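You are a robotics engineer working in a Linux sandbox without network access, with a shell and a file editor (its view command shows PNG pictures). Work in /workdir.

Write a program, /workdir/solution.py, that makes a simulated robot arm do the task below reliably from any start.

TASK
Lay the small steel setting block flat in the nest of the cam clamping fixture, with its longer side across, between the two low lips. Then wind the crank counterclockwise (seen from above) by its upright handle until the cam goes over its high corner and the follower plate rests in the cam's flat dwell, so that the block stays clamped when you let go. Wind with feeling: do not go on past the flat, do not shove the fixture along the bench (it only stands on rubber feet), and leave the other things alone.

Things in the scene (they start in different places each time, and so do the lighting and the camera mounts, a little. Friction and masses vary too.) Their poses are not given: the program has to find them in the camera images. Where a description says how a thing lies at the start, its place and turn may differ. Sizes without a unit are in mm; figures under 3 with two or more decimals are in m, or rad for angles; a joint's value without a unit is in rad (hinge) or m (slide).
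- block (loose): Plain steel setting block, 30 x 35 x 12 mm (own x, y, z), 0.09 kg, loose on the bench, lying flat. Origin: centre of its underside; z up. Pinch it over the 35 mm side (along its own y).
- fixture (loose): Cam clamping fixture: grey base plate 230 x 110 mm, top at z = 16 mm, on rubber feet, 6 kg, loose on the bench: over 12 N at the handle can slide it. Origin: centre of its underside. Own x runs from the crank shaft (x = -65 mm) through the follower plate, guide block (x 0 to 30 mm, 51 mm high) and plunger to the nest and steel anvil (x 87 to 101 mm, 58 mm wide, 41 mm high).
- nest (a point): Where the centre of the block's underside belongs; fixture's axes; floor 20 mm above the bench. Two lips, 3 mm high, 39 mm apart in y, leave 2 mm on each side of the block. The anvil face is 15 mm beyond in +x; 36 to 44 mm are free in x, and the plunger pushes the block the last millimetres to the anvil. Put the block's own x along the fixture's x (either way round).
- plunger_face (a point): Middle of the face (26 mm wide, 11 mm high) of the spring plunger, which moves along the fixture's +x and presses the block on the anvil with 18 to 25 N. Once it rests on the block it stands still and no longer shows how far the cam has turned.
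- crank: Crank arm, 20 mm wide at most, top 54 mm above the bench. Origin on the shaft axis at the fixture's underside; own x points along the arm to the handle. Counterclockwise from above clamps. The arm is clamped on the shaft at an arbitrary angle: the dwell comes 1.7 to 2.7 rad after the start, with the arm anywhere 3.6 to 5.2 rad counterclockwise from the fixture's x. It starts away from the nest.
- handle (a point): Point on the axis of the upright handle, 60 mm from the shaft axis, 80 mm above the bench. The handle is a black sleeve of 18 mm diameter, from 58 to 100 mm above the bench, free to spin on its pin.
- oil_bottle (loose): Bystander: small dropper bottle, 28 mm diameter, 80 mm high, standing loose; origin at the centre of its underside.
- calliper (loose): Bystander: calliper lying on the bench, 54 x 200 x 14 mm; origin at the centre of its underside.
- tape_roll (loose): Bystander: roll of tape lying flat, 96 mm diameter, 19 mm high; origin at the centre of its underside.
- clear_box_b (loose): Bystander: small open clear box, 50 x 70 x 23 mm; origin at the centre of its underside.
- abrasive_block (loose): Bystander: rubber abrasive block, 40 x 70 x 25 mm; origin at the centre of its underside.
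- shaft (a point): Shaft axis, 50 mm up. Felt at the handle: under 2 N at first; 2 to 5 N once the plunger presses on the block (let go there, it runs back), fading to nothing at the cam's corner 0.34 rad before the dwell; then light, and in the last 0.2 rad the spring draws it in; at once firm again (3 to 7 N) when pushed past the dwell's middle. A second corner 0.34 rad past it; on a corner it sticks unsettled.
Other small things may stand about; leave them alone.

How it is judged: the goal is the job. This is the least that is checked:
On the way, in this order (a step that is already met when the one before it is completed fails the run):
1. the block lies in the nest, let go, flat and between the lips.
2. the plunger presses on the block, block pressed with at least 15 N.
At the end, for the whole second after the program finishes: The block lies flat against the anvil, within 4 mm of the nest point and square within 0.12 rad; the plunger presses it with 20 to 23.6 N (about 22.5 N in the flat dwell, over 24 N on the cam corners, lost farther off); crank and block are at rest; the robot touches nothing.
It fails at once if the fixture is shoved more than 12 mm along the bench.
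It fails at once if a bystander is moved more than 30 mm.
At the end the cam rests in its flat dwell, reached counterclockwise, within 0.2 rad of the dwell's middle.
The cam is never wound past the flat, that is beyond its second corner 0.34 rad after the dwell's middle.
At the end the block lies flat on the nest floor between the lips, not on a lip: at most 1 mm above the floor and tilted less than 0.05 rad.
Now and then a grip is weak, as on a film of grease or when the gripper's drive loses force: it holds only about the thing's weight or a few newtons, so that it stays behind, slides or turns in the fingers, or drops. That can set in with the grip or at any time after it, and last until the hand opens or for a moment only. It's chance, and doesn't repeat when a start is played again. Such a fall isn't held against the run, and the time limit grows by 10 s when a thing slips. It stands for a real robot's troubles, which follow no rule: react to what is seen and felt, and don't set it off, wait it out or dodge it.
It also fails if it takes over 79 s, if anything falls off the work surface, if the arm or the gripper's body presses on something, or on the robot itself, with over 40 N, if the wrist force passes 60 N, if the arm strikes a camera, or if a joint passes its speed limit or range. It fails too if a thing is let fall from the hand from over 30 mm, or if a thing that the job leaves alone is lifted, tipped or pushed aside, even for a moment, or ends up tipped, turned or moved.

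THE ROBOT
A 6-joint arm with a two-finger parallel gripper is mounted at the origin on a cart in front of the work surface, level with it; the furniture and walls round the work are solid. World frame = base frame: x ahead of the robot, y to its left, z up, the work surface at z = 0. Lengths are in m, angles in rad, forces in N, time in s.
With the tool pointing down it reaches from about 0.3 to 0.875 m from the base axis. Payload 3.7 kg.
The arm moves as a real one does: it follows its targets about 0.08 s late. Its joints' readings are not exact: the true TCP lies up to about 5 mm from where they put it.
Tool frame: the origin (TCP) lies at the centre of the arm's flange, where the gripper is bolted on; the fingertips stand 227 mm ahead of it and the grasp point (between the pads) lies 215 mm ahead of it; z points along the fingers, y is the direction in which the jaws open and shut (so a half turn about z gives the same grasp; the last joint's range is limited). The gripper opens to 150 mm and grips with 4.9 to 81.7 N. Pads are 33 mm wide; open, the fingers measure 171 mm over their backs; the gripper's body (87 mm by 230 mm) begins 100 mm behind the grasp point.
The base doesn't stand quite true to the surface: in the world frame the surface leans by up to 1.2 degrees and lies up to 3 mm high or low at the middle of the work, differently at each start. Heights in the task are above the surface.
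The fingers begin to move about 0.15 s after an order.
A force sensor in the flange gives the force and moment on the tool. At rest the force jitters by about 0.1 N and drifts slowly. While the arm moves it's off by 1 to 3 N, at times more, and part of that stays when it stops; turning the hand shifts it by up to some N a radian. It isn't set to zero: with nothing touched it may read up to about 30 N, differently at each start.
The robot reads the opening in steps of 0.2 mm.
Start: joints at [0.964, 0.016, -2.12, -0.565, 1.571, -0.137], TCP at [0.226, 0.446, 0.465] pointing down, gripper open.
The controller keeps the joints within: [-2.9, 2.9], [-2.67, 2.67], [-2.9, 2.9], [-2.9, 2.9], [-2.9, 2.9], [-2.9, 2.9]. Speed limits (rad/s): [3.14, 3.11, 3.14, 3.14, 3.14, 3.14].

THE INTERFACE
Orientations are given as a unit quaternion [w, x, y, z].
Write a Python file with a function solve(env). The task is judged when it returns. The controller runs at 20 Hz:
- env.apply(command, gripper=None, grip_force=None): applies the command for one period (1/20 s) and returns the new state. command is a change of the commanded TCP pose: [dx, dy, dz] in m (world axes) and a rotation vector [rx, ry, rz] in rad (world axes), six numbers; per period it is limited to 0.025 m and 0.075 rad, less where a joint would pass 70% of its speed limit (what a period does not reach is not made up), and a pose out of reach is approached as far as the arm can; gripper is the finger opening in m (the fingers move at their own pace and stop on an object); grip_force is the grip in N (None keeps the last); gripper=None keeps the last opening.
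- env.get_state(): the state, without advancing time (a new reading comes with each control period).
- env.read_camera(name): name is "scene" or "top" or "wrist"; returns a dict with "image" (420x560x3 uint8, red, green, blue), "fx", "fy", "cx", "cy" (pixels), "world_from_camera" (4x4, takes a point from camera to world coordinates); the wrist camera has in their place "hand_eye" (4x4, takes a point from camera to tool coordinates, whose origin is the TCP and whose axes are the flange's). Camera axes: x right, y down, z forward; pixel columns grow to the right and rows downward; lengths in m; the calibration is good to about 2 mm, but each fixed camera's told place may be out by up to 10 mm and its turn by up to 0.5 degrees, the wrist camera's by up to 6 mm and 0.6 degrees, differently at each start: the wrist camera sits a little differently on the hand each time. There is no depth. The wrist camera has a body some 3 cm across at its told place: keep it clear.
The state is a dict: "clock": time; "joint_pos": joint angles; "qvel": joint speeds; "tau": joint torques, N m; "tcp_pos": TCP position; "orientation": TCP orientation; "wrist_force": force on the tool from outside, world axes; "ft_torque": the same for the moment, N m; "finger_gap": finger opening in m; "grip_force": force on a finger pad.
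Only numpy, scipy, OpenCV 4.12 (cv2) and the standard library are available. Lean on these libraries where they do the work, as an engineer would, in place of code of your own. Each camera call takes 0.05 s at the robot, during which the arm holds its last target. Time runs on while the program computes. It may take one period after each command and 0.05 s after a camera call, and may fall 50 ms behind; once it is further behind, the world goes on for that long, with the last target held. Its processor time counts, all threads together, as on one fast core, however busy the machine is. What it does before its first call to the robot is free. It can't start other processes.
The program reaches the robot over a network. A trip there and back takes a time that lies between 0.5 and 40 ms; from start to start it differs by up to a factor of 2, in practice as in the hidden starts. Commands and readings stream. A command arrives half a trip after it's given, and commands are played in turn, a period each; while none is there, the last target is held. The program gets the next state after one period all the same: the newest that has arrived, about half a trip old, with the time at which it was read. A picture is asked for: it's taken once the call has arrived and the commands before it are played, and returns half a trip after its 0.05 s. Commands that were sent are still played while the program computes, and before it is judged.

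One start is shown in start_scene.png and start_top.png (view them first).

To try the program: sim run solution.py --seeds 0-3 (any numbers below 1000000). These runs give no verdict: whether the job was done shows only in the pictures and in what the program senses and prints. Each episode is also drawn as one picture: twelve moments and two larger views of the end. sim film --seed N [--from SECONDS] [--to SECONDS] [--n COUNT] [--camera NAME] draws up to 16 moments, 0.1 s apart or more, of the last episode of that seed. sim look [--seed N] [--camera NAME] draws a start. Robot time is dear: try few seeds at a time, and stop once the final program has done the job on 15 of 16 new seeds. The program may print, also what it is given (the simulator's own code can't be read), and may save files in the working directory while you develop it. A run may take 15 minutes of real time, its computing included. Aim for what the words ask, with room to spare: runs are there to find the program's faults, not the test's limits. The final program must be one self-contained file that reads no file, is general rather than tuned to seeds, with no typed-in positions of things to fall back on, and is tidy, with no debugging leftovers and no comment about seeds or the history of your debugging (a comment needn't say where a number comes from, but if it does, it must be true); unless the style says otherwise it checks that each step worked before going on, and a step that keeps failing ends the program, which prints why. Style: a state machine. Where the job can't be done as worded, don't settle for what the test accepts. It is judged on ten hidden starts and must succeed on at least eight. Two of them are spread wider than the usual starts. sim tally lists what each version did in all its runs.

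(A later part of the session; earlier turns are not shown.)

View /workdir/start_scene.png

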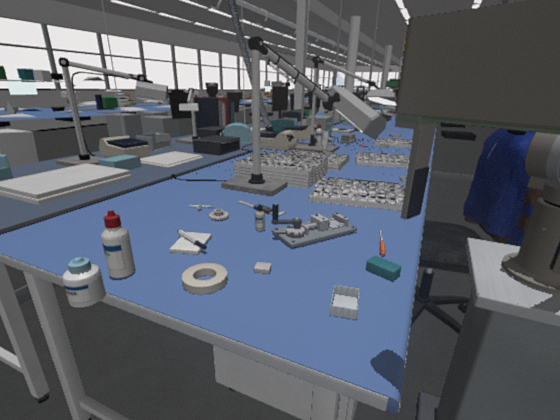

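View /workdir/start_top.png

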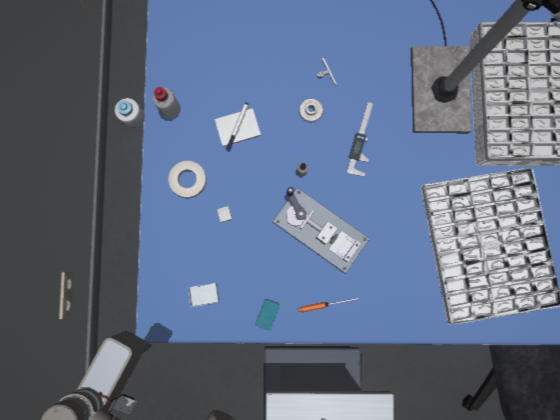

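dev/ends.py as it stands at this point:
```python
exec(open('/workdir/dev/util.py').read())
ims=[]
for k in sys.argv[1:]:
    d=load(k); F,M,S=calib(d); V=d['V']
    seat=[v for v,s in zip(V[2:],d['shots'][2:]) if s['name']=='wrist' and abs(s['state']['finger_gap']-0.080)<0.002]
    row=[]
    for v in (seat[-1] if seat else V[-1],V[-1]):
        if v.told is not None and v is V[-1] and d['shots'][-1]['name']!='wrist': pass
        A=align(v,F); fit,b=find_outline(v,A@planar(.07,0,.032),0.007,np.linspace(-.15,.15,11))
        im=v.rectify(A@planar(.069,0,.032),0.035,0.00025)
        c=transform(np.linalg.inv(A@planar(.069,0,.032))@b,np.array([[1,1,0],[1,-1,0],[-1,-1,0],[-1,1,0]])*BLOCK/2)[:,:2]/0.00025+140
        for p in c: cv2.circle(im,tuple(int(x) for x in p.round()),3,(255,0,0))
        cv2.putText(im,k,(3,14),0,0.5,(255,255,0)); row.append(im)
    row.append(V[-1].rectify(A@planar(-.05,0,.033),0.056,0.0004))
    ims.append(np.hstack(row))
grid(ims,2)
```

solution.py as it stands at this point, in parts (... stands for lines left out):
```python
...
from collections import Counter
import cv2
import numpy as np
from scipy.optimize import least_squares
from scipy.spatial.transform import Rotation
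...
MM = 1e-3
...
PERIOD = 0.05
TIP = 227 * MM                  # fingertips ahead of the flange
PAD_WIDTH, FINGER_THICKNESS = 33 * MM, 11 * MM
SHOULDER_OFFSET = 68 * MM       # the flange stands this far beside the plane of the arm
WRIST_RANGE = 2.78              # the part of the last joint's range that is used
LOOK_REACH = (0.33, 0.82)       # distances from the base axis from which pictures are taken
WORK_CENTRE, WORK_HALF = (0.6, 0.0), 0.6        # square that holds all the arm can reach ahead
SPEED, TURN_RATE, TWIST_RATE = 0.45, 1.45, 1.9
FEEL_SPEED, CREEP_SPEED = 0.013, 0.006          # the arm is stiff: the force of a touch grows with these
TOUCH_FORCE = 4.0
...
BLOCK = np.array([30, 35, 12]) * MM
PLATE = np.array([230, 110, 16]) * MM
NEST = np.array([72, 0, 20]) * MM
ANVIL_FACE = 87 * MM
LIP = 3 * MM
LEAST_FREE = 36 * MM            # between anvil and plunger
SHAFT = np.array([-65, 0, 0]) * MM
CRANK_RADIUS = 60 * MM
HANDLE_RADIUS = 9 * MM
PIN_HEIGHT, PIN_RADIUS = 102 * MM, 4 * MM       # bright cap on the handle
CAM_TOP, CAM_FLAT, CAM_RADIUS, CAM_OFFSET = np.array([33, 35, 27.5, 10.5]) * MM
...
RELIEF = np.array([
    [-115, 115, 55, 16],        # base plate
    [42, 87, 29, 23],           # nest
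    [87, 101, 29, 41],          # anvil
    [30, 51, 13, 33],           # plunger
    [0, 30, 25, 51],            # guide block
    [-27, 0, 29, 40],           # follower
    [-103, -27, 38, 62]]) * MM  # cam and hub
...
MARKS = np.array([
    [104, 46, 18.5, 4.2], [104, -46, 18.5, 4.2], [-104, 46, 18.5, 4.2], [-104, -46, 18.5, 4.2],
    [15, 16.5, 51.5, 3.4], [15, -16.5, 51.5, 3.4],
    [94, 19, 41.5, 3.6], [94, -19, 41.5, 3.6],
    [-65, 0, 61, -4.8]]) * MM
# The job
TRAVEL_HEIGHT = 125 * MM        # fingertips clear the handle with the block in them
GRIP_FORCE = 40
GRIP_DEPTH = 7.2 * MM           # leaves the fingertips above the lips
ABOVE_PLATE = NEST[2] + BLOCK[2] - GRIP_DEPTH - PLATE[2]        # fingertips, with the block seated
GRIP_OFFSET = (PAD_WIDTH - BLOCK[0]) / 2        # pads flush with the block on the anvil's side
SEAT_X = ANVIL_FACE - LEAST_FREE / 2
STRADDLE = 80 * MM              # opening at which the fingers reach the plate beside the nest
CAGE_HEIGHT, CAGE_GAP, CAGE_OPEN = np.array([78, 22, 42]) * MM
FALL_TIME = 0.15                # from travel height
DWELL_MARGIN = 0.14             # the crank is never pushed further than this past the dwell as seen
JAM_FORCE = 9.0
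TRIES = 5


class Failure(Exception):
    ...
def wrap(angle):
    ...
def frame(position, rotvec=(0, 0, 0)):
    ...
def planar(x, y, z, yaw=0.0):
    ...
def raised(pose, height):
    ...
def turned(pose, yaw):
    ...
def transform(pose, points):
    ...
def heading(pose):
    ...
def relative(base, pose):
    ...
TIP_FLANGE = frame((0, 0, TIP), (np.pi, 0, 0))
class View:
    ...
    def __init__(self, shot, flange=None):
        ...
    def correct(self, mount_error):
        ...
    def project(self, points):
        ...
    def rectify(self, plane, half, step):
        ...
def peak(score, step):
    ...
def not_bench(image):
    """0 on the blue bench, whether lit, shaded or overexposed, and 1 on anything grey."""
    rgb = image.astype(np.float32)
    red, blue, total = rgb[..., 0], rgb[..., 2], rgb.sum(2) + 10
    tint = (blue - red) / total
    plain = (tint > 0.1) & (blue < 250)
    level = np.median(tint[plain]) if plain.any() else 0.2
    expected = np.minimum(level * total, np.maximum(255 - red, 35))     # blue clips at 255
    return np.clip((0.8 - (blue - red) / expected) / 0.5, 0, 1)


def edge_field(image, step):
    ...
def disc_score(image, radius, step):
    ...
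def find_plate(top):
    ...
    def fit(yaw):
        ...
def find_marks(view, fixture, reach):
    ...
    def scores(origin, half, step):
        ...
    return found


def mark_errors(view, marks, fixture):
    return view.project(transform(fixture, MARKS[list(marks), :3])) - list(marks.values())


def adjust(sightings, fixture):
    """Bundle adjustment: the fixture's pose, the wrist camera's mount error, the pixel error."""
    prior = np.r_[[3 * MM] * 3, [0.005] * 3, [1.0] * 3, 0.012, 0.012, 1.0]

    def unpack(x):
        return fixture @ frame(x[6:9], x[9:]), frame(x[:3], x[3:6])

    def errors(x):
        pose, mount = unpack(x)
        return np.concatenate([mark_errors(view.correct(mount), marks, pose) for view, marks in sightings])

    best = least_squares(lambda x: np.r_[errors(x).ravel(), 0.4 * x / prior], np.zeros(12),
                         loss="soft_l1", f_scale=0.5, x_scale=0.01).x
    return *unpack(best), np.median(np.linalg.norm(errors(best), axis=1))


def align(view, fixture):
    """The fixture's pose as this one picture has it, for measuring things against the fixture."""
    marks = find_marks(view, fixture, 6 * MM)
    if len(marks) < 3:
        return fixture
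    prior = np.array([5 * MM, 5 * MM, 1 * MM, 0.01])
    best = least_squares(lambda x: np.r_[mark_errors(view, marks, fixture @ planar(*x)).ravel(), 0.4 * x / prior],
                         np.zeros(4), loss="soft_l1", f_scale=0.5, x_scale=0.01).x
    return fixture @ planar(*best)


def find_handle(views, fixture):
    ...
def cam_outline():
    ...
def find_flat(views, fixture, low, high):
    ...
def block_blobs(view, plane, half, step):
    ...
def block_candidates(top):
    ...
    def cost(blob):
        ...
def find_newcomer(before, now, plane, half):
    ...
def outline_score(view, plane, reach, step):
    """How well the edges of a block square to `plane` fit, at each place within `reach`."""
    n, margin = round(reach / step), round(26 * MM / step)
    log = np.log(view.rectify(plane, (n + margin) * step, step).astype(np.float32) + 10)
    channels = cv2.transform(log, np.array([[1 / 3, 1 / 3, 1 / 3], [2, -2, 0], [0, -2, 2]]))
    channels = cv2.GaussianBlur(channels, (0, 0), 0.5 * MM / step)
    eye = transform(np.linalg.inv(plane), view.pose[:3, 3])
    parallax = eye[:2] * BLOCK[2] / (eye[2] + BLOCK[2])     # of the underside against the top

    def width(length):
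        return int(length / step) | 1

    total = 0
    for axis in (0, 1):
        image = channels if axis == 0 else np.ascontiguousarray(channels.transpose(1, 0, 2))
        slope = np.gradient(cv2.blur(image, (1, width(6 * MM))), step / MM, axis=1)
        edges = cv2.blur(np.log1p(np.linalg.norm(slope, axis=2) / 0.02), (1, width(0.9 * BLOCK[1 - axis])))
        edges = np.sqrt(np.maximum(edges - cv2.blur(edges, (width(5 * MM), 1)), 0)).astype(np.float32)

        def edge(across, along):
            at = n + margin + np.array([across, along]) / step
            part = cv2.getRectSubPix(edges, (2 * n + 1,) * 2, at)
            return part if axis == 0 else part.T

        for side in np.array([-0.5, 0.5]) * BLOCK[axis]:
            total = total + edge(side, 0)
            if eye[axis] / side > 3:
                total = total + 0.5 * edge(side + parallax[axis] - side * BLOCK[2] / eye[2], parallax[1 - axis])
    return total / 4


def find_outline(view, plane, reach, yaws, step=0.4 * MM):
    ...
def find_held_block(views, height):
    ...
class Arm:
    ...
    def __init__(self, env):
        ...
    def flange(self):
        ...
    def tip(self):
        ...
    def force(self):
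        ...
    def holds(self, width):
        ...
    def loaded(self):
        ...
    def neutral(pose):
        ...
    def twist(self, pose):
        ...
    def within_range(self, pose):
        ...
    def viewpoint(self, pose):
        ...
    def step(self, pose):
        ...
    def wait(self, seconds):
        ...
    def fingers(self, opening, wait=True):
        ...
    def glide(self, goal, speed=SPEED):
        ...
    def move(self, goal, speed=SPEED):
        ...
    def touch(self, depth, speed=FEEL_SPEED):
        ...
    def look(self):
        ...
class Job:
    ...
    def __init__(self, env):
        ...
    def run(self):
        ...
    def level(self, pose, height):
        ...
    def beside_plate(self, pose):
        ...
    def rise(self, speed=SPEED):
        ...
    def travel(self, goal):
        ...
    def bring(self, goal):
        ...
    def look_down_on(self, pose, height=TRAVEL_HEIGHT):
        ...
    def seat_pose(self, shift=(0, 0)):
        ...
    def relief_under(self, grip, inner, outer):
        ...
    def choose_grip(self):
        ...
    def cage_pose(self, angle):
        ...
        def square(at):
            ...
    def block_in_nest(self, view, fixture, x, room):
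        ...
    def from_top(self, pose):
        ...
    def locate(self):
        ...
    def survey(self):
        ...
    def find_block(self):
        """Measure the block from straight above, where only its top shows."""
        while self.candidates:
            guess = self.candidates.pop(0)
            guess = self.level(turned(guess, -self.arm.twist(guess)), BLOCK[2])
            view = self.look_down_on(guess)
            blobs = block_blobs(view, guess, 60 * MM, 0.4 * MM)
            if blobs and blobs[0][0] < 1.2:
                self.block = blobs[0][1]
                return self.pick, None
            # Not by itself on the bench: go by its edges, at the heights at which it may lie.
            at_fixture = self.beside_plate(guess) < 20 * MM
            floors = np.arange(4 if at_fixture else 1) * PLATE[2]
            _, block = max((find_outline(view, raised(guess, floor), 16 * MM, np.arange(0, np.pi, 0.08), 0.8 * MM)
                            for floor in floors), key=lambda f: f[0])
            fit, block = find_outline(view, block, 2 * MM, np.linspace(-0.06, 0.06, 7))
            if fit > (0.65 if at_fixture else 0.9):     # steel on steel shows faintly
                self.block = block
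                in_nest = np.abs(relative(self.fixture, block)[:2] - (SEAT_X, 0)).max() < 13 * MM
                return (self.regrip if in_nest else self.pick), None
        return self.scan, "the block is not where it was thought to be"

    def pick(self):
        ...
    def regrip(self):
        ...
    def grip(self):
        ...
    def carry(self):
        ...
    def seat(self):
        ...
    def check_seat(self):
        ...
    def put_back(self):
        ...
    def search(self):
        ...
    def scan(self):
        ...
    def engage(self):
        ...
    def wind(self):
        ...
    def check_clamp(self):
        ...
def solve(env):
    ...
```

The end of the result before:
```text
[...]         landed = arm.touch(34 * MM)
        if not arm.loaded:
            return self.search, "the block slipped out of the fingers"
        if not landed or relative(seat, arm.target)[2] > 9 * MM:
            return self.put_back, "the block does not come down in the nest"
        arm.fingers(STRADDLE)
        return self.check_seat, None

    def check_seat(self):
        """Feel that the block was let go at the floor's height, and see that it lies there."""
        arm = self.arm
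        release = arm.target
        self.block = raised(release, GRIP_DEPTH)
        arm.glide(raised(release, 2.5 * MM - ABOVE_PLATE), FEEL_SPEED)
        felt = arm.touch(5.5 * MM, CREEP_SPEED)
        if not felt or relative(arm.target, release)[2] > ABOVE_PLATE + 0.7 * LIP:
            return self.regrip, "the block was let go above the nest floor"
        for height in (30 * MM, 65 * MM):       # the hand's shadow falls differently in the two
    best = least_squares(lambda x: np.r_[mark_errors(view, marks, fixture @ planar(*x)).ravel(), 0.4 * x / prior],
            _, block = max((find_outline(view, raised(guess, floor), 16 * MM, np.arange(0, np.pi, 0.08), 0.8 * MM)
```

```bash
cd /workdir; python3 - <<'E'
for fn in ('solution.py','dev/sol_dbg.py'):
    s=open(fn).read()
    def rep(a,b,n=1):
        global s
        assert s.count(a)==n,(s.count(a),a)
        s=s.replace(a,b)
    rep('''    best = least_squares(lambda x: np.r_[mark_errors(view, marks, fixture @ planar(*x)).ravel(), 0.4 * x / prior],
                         np.zeros(4), loss="soft_l1", f_scale=0.5, x_scale=0.01).x
    return fixture @ planar(*best)
''','''    return fixture @ planar(*robust_fit(lambda x: mark_errors(view, marks, fixture @ planar(*x)), prior))
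''')
    rep('''    best = least_squares(lambda x: np.r_[errors(x).ravel(), 0.4 * x / prior], np.zeros(12),
                         loss="soft_l1", f_scale=0.5, x_scale=0.01).x
''','''    best = robust_fit(errors, prior)
''')
    rep('''def adjust(sightings''','''def robust_fit(pixel_errors, prior):
    """The parameters that make the errors least, each expected within its `prior` of zero."""
    return least_squares(lambda x: np.r_[pixel_errors(x).ravel(), 0.4 * x / prior], np.zeros(len(prior)),
                         loss="soft_l1", f_scale=0.5, x_scale=0.01).x


def adjust(sightings''')
    rep('''            _, block = max((find_outline(view, raised(guess, floor), 16 * MM, np.arange(0, np.pi, 0.08), 0.8 * MM)
                            for floor in floors), key=lambda f: f[0])
''','''            yaws = np.arange(0, np.pi, 0.08)
            fits = [find_outline(view, raised(guess, floor), 16 * MM, yaws, 0.8 * MM) for floor in floors]
            _, block = max(fits, key=lambda f: f[0])
''')
    rep('+ 14 * MM','+ FINGER_ROOM',2)
    rep('STRADDLE = 80','FINGER_ROOM = 12 * MM           # the fingers open this much wider than the block\nSTRADDLE = 80')
    rep('''    channels = cv2.transform(log, np.array([[1 / 3, 1 / 3, 1 / 3], [2, -2, 0], [0, -2, 2]]))
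    channels = cv2.GaussianBlur(channels, (0, 0), 0.5 * MM / step)
''','''    brightness_and_tints = np.array([[1 / 3, 1 / 3, 1 / 3], [2, -2, 0], [0, -2, 2]])
    channels = cv2.GaussianBlur(cv2.transform(log, brightness_and_tints), (0, 0), 0.5 * MM / step)
''')
    rep('''            if eye[axis] / side > 3:
                total = total + 0.5 * edge(side + parallax[axis] - side * BLOCK[2] / eye[2], parallax[1 - axis])
''','''            if eye[axis] / side > 3:        # this side faces the camera, so its lower edge shows too
                lower = side * (1 - BLOCK[2] / eye[2]) + parallax[axis]
                total = total + 0.5 * edge(lower, parallax[1 - axis])
''')
    open(fn,'w').write(s)
E
for s in $(seq 200 229); do sim look --seed $s --camera top; done | awk '{print $2}' > dev/looks.txt
python3 - <<'E'
exec(open('/workdir/dev/util.py').read())
top=load('2013')['V'][1]; ims=[]
for f in open('/workdir/dev/looks.txt').read().split():
    top.image=cv2.imread(f)[...,::-1].copy(); F=find_plate(top); c=block_candidates(top); im=top.image.copy()
    P=lambda p:tuple(int(x) for x in top.project(np.array(p)).round())
    cv2.arrowedLine(im,P(transform(F,[-.065,0,.03])),P(transform(F,[.07,0,.03])),(255,0,0),2)
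    for i,b in enumerate(c[:3]): cv2.circle(im,P(b[:3,3]),15,(255,0,0) if i==0 else (255,255,0),2 if i==0 else 1)
    ims.append(im[90:360,120:450])
grid(ims,6)
E
```

View /workdir/m.png

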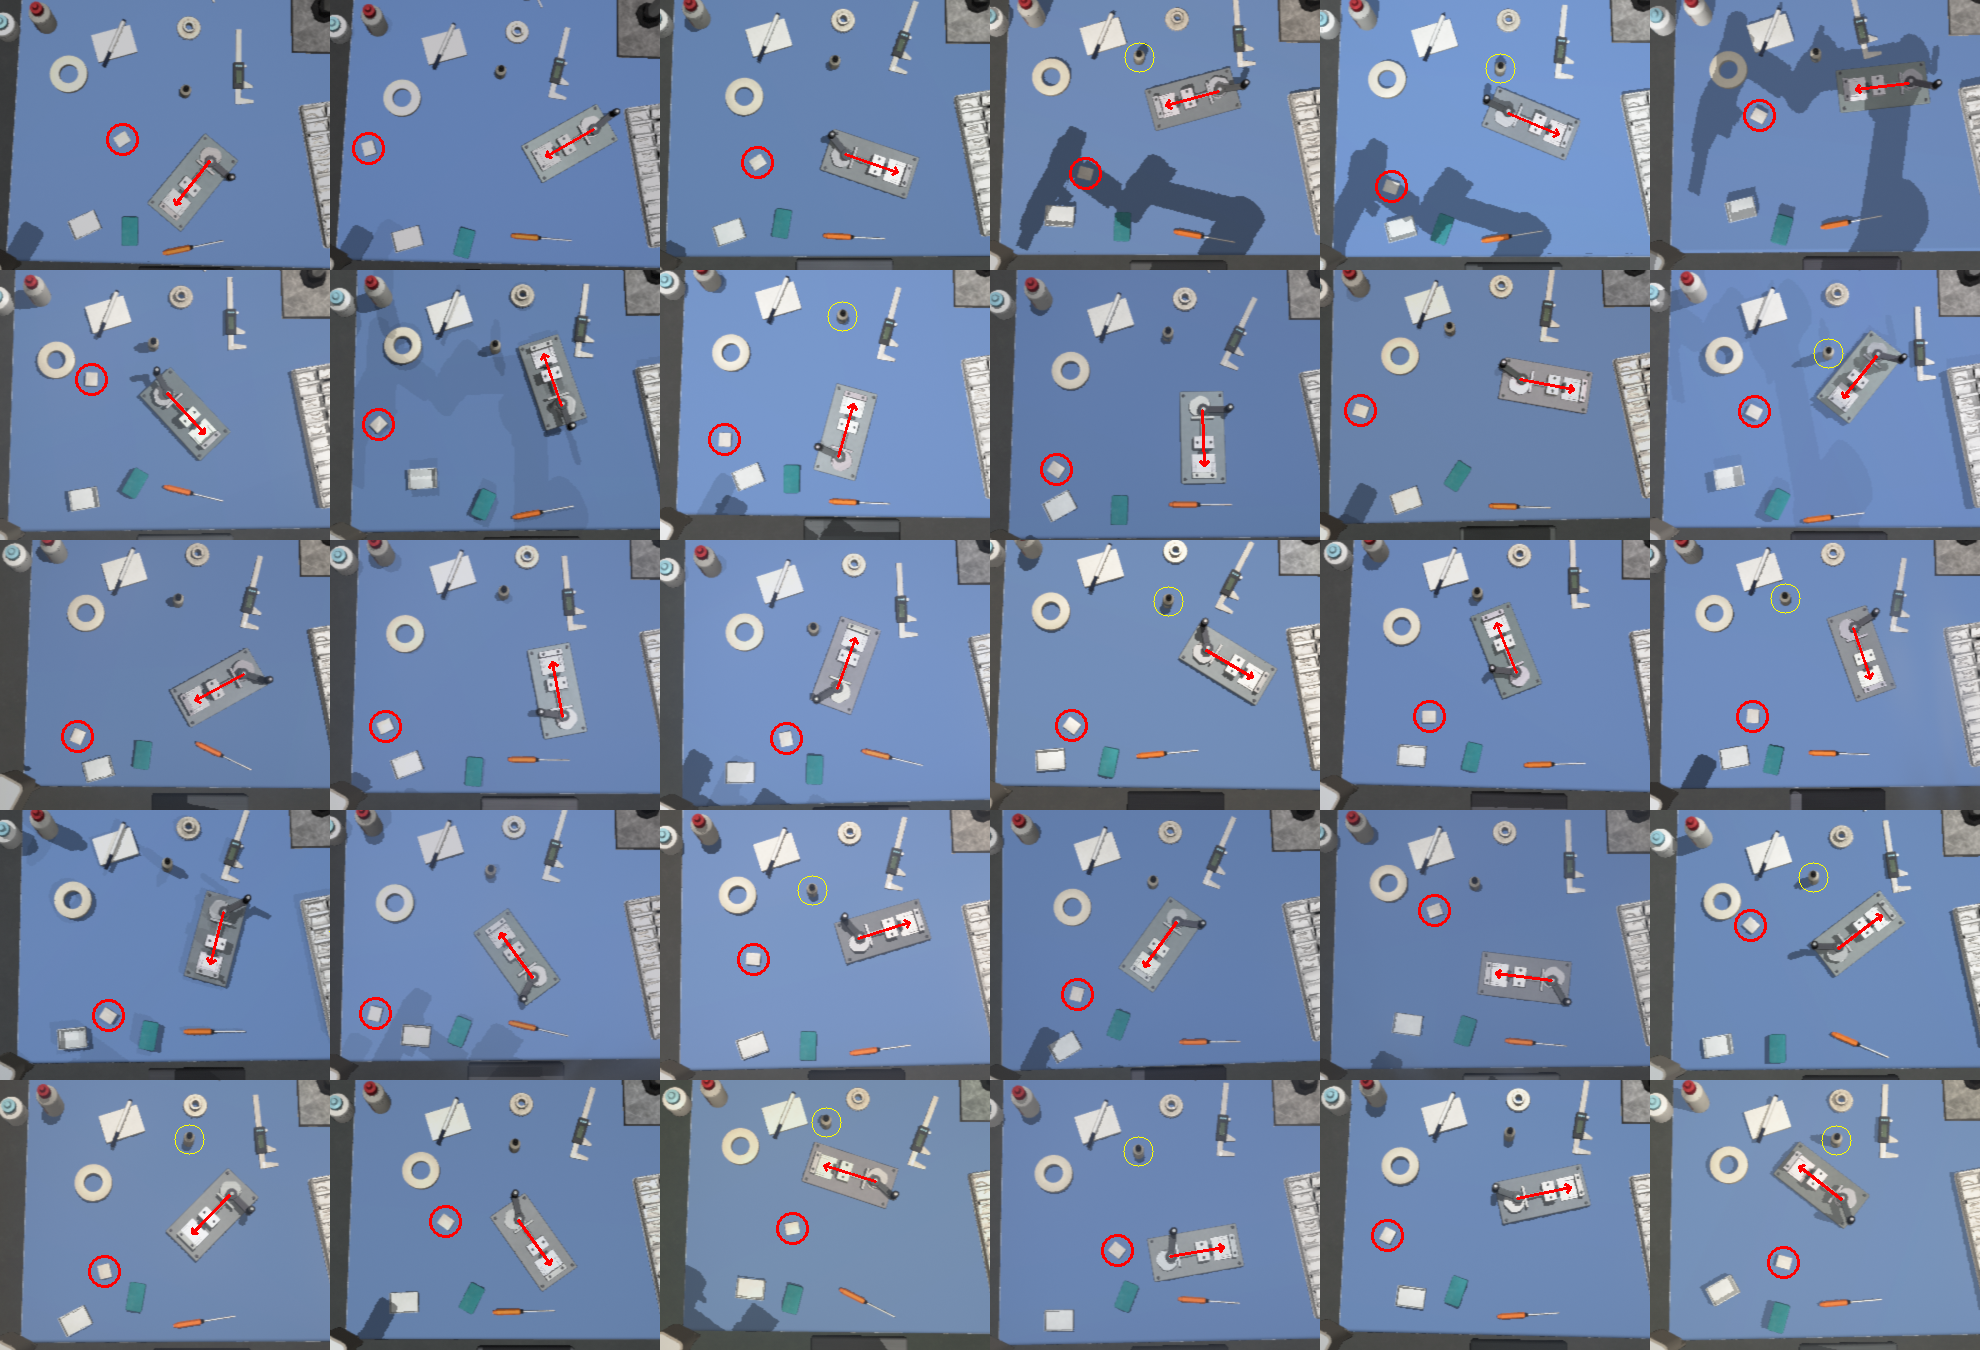

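```bash
cd /workdir; python3 - <<'E'
exec(open('/workdir/dev/util.py').read())
top=load('2013')['V'][1]; o=[]
for f in open('/workdir/dev/looks.txt').read().split():
    top.image=cv2.imread(f)[...,::-1].copy(); F=find_plate(top); c=block_candidates(top)
    t=lambda im:np.median((im[...,2].astype(float)-im[...,0])/(im.astype(float).sum(2)+10))
    o.append([t(top.image[150:330,160:400]),t(top.rectify(F@planar(0.02,0.042,0.016),0.008,0.002)),t(top.rectify(c[0],0.008,0.002)),t(top.image[100:300,0:60])])
o=np.array(o); print(o.min(0),o.max(0)); print(o[[26,4,11]])
for fn in ('/workdir/solution.py','/workdir/dev/sol_dbg.py'):
    s=open(fn).read()
    def rep(a,b,n=1):
        global s
        assert s.count(a)==n,(s.count(a),a)
        s=s.replace(a,b)
    rep('CAGE_HEIGHT, CAGE_GAP, CAGE_OPEN = np.array([78, 22, 42]) * MM','CAGE_HEIGHT = 85 * MM           # fingertips on the handle, and above the oil bottle\nCAGE_GAP, CAGE_OPEN = 22 * MM, 42 * MM')
    rep('blobs[0][0] < 1.2','blobs[0][0] < 0.9')
    rep('at_fixture = self.beside_plate(guess) < 20 * MM','at_fixture = self.bench_spot is not None and self.beside_plate(guess) < 20 * MM')
    rep('(tint > 0.1) & (blue < 250)','(tint > 0.07) & (blue < 250)')
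    open(fn,'w').write(s)
E
```

```text
[ 0.1306 -0.0164 -0.0394 -0.044 ] [0.1904 0.0478 0.0065 0.0102]
[[ 0.1306 -0.0164 -0.0279 -0.044 ]
 [ 0.1841  0.0396 -0.0103  0.01  ]
 [ 0.1808  0.0242 -0.0074  0.0041]]
```

```bash
cd /workdir; sim run solution.py --seeds 300-307 > dev/final1.txt; grep -v ": ok$\|printed" dev/final1.txt
```

```text
seed 300: ran (37.98 s, 0.57 s of it while the program computed)
  peaks (forces smoothed over 0.04 s; joint_speed as a share of its limit): {'wrist_N': 10.95, 'joint_speed': 0.6}
    Done: the block is clamped and the cam rests in its dwell.
seed 301: ran (36.26 s, 0.47 s of it while the program computed)
  peaks (forces smoothed over 0.04 s; joint_speed as a share of its limit): {'wrist_N': 13.09, 'joint_speed': 0.59}
    Done: the block is clamped and the cam rests in its dwell.
seed 302: ran (37.4 s, 0.54 s of it while the program computed)
  peaks (forces smoothed over 0.04 s; joint_speed as a share of its limit): {'wrist_N': 11.53, 'joint_speed': 0.61}
    Done: the block is clamped and the cam rests in its dwell.
seed 303: ran (37.1 s, 0.55 s of it while the program computed)
  peaks (forces smoothed over 0.04 s; joint_speed as a share of its limit): {'wrist_N': 10.54, 'joint_speed': 0.57}
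    Done: the block is clamped and the cam rests in its dwell.
seed 304: ran (36.88 s, 0.54 s of it while the program computed)
  peaks (forces smoothed over 0.04 s; joint_speed as a share of its limit): {'wrist_N': 11.64, 'joint_speed': 0.57}
    Done: the block is clamped and the cam rests in its dwell.
seed 305: ran (36.01 s, 0.47 s of it while the program computed)
  peaks (forces smoothed over 0.04 s; joint_speed as a share of its limit): {'wrist_N': 9.77, 'joint_speed': 0.5}
    Done: the block is clamped and the cam rests in its dwell.
seed 306: ran (36.9 s, 0.59 s of it while the program computed)
  peaks (forces smoothed over 0.04 s; joint_speed as a share of its limit): {'wrist_N': 16.68, 'joint_speed': 0.58}
    Done: the block is clamped and the cam rests in its dwell.
seed 307: ran (37.8 s, 0.45 s of it while the program computed)
  peaks (forces smoothed over 0.04 s; joint_speed as a share of its limit): {'wrist_N': 10.52, 'joint_speed': 0.55}
    Done: the block is clamped and the cam rests in its dwell.
seed 300 drawn, picture: /workdir/pics/film_37_300.png
seed 301 drawn, picture: /workdir/pics/film_37_301.png
seed 302 drawn, picture: /workdir/pics/film_37_302.png
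seed 303 drawn, picture: /workdir/pics/film_37_303.png
seed 304 drawn, picture: /workdir/pics/film_37_304.png
seed 305 drawn, picture: /workdir/pics/film_37_305.png
seed 306 drawn, picture: /workdir/pics/film_37_306.png
seed 307 drawn, picture: /workdir/pics/film_37_307.png
8 run
```

```bash
cd /workdir; sim run solution.py --seeds 308-315 > dev/final2.txt; grep -v ": ok$\|printed\|drawn" dev/final2.txt
python3 - <<'E'
import cv2,glob,numpy as np
ims=[]
for s in range(300,316):
    im=cv2.imread(sorted(glob.glob(f'/workdir/pics/film_*_{s}.png'))[-1])
    c=cv2.resize(im[675+45:675+245,135:465],None,fx=1.5,fy=1.5,interpolation=cv2.INTER_CUBIC); cv2.putText(c,str(s),(5,20),0,0.7,(0,255,255),2); ims.append(c)
cv2.imwrite('/workdir/m.png',np.vstack([np.hstack(ims[i:i+4]) for i in range(0,16,4)]))
E
```

View /workdir/m.png

```text
seed 308: ran (35.77 s, 0.53 s of it while the program computed)
  peaks (forces smoothed over 0.04 s; joint_speed as a share of its limit): {'wrist_N': 11.76, 'joint_speed': 0.51}
    Done: the block is clamped and the cam rests in its dwell.
seed 309: ran (34.19 s, 0.46 s of it while the program computed)
  peaks (forces smoothed over 0.04 s; joint_speed as a share of its limit): {'wrist_N': 10.78, 'joint_speed': 0.51}
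    Done: the block is clamped and the cam rests in its dwell.
seed 310: ran (49.58 s, 0.61 s of it while the program computed)
  peaks (forces smoothed over 0.04 s; joint_speed as a share of its limit): {'wrist_N': 12.57, 'joint_speed': 0.63}
     22.5 s  check_seat: the block was let go above the nest floor
    Done: the block is clamped and the cam rests in its dwell.
seed 311: ran (36.88 s, 0.47 s of it while the program computed)
  peaks (forces smoothed over 0.04 s; joint_speed as a share of its limit): {'wrist_N': 10.77, 'joint_speed': 0.52}
    Done: the block is clamped and the cam rests in its dwell.
seed 312: ran (47.55 s, 0.57 s of it while the program computed)
  peaks (forces smoothed over 0.04 s; joint_speed as a share of its limit): {'wrist_N': 12.4, 'joint_speed': 0.5}
     22.6 s  check_seat: the block was let go above the nest floor
    Done: the block is clamped and the cam rests in its dwell.
seed 313: ran (39.13 s, 0.43 s of it while the program computed)
  peaks (forces smoothed over 0.04 s; joint_speed as a share of its limit): {'wrist_N': 15.33, 'joint_speed': 0.54}
    Done: the block is clamped and the cam rests in its dwell.
seed 314: ran (36.26 s, 0.51 s of it while the program computed)
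  peaks (forces smoothed over 0.04 s; joint_speed as a share of its limit): {'wrist_N': 12.95, 'joint_speed': 0.51}
    Done: the block is clamped and the cam rests in its dwell.
seed 315: ran (36.21 s, 0.56 s of it while the program computed)
  peaks (forces smoothed over 0.04 s; joint_speed as a share of its limit): {'wrist_N': 12.6, 'joint_speed': 0.52}
    Done: the block is clamped and the cam rests in its dwell.
8 run
```

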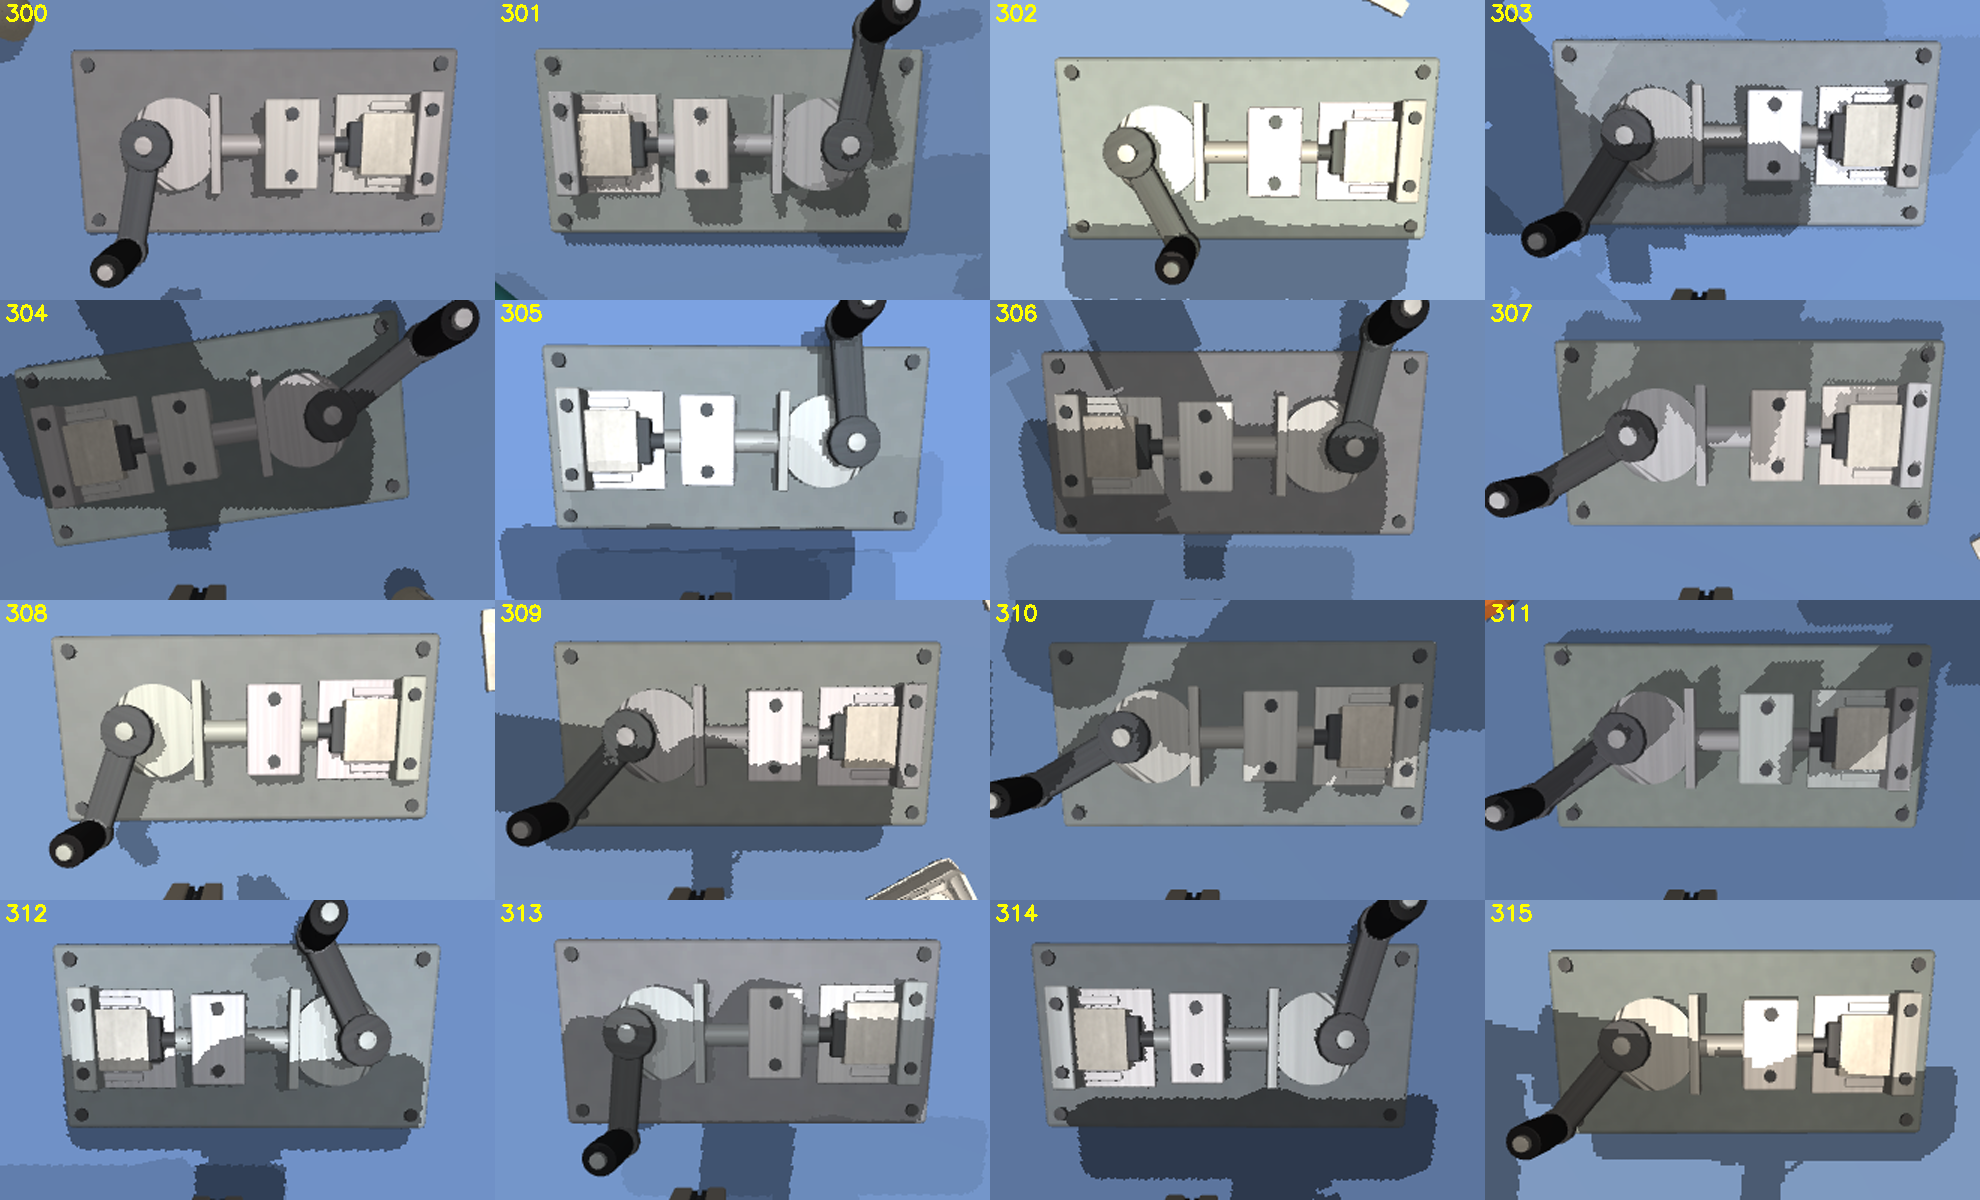

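```bash
cd /workdir; grep -A18 "seed 312: " dev/final2.txt; sim film --seed 310 --from 14 --to 21.5 --n 16 --camera wrist; sim film --seed 312 --from 14 --to 21.5 --n 16 --camera wrist; for s in $(seq 300 315); do sim film --seed $s --n 2 --camera top; done; sim tally
```

```text
seed 312: ran (47.55 s, 0.57 s of it while the program computed)
  peaks (forces smoothed over 0.04 s; joint_speed as a share of its limit): {'wrist_N': 12.4, 'joint_speed': 0.5}
  printed:
      0.0 s  locate: ok
      6.1 s  survey: ok
      8.5 s  find_block: ok
     14.6 s  pick: ok
     15.1 s  grip: ok
     17.9 s  carry: ok
     20.8 s  seat: ok
     22.6 s  check_seat: the block was let go above the nest floor
     27.5 s  regrip: ok
     28.2 s  grip: ok
     29.9 s  carry: ok
     33.1 s  seat: ok
     35.2 s  check_seat: ok
     39.5 s  engage: ok
     44.6 s  wind: ok
     46.1 s  check_clamp: ok
picture: /workdir/pics/part_0_310.png
picture: /workdir/pics/part_1_312.png
picture: /workdir/pics/part_2_300.png
picture: /workdir/pics/part_3_301.png
picture: /workdir/pics/part_4_302.png
picture: /workdir/pics/part_5_303.png
picture: /workdir/pics/part_6_304.png
picture: /workdir/pics/part_7_305.png
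picture: /workdir/pics/part_8_306.png
picture: /workdir/pics/part_9_307.png
picture: /workdir/pics/part_10_308.png
picture: /workdir/pics/part_11_309.png
picture: /workdir/pics/part_12_310.png
picture: /workdir/pics/part_13_311.png
picture: /workdir/pics/part_14_312.png
picture: /workdir/pics/part_15_313.png
picture: /workdir/pics/part_16_314.png
picture: /workdir/pics/part_17_315.png
versions 1-7: 18 runs
version 8, dev/run.py: 1 runs, on seeds 12; peak wrist force 18 N, highest fall 65 mm, largest shift of a thing to be left alone 0 mm
version 9, dev/run.py: 1 runs, on seeds 13; peak wrist force 8 N, highest fall 24 mm, largest shift of a thing to be left alone 0 mm
version 10, dev/run.py: 1 runs, on seeds 14; peak wrist force 14 N, highest fall 0 mm, largest shift of a thing to be left alone 0 mm
version 11, dev/run.py: 1 runs, on seeds 15; peak wrist force 10 N, highest fall 0 mm, largest shift of a thing to be left alone 0 mm
version 12, dev/run.py: 1 runs, on seeds 14; peak wrist force 39 N, highest fall 0 mm, largest shift of a thing to be left alone 0 mm
version 13, dev/run.py: 1 runs, on seeds 10; peak wrist force 26 N, highest fall 84 mm, largest shift of a thing to be left alone 0 mm
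version 14, dev/run.py: 1 runs, on seeds 16; peak wrist force 29 N, highest fall 0 mm, largest shift of a thing to be left alone 0 mm
version 15, dev/run.py: 1 runs, on seeds 14; peak wrist force 13 N, highest fall 0 mm, largest shift of a thing to be left alone 0 mm
version 16, dev/run.py: 1 runs, on seeds 17; peak wrist force 11 N, highest fall 82 mm, largest shift of a thing to be left alone 0 mm
version 17, dev/run.py: 1 runs, on seeds 18; peak wrist force 13 N, highest fall 88 mm, largest shift of a thing to be left alone 0 mm
version 18, dev/run.py: 1 runs, on seeds 19; peak wrist force 13 N, highest fall 0 mm, largest shift of a thing to be left alone 0 mm
version 19, solution.py as it stands: 16 runs, on seeds 300-315; peak wrist force 17 N, highest fall 0 mm, largest shift of a thing to be left alone 0 mm
```

```bash
cd /workdir; python3 - <<'E'
import cv2,numpy as np
out=[]
for f in ('pics/part_0_310.png','pics/part_1_312.png'):
    im=cv2.imread(f); H,W=im.shape[:2]; h,w=H//4,W//4; print(im.shape)
    t=[im[r*h:(r+1)*h,c*w:(c+1)*w] for r in range(4) for c in range(4)]
    out+=[cv2.resize(x[int(.46*h):int(.76*h),int(.34*w):int(.58*w)],(240,225),interpolation=cv2.INTER_CUBIC) for x in t]
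cv2.imwrite('m.png',np.vstack([np.hstack(out[i:i+8]) for i in range(0,32,8)]))
E
grep -n "DBG\|seed\|open(" solution.py; wc -l solution.py
```

View /workdir/m.png

```text
(900, 1200, 3)
(900, 1200, 3)
924 solution.py
```

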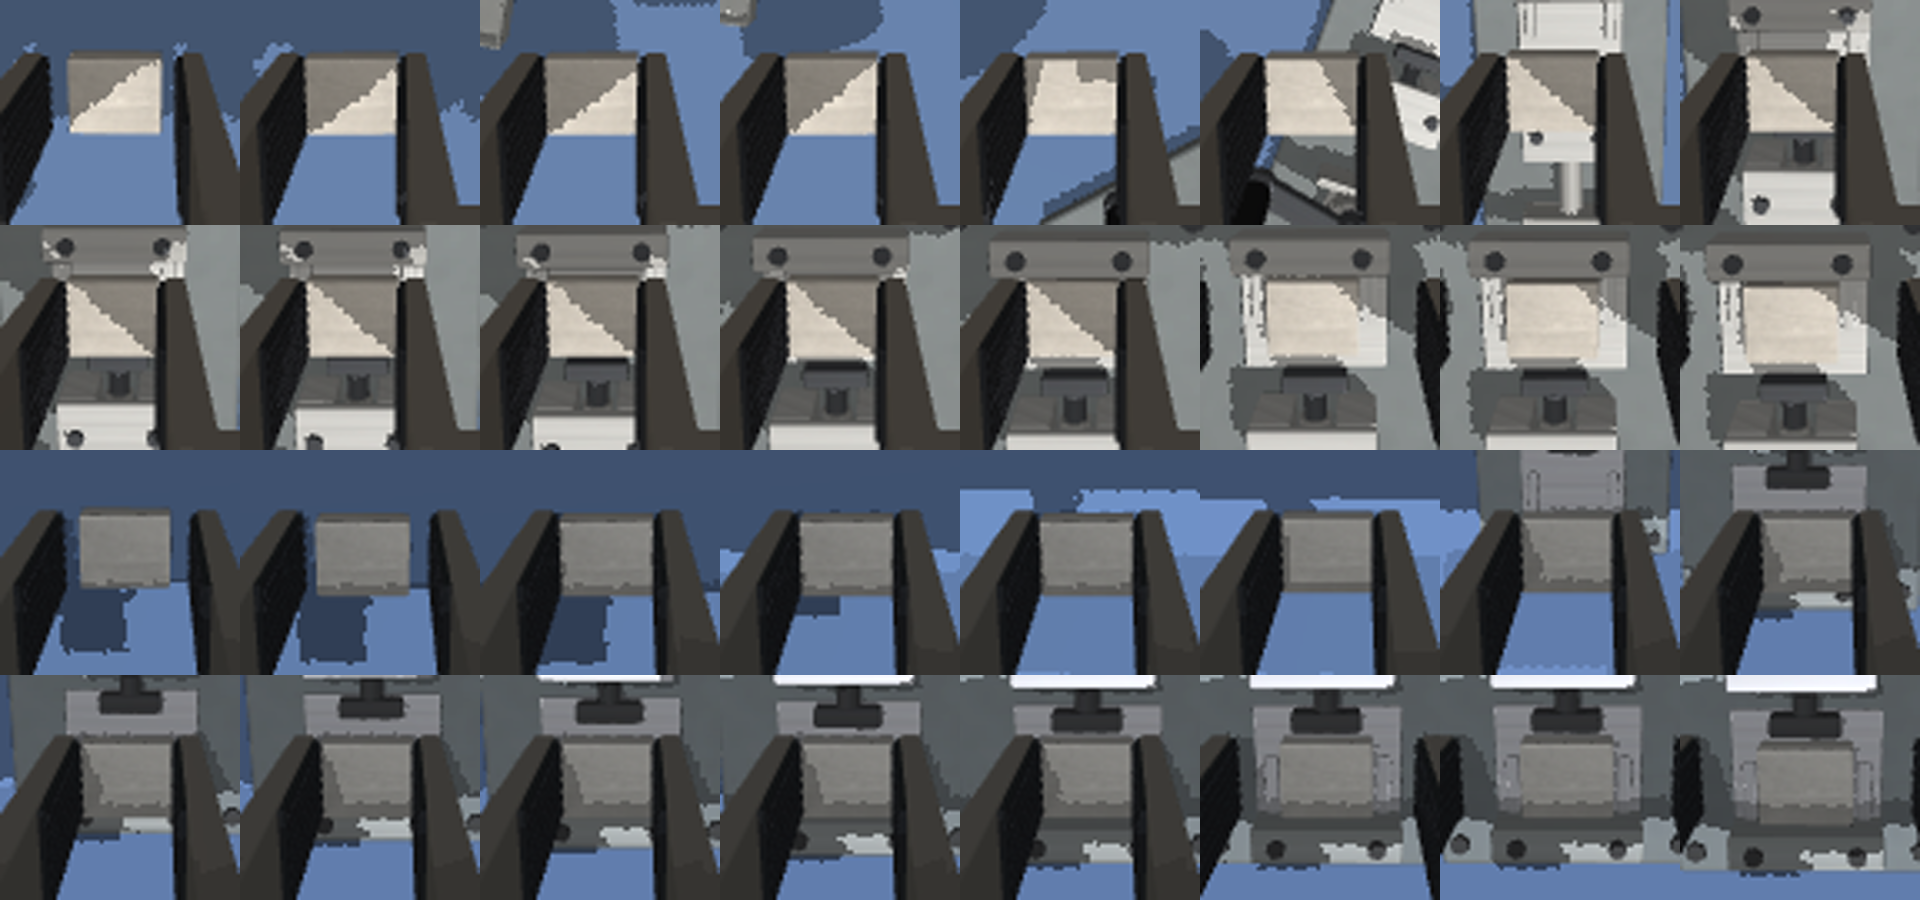

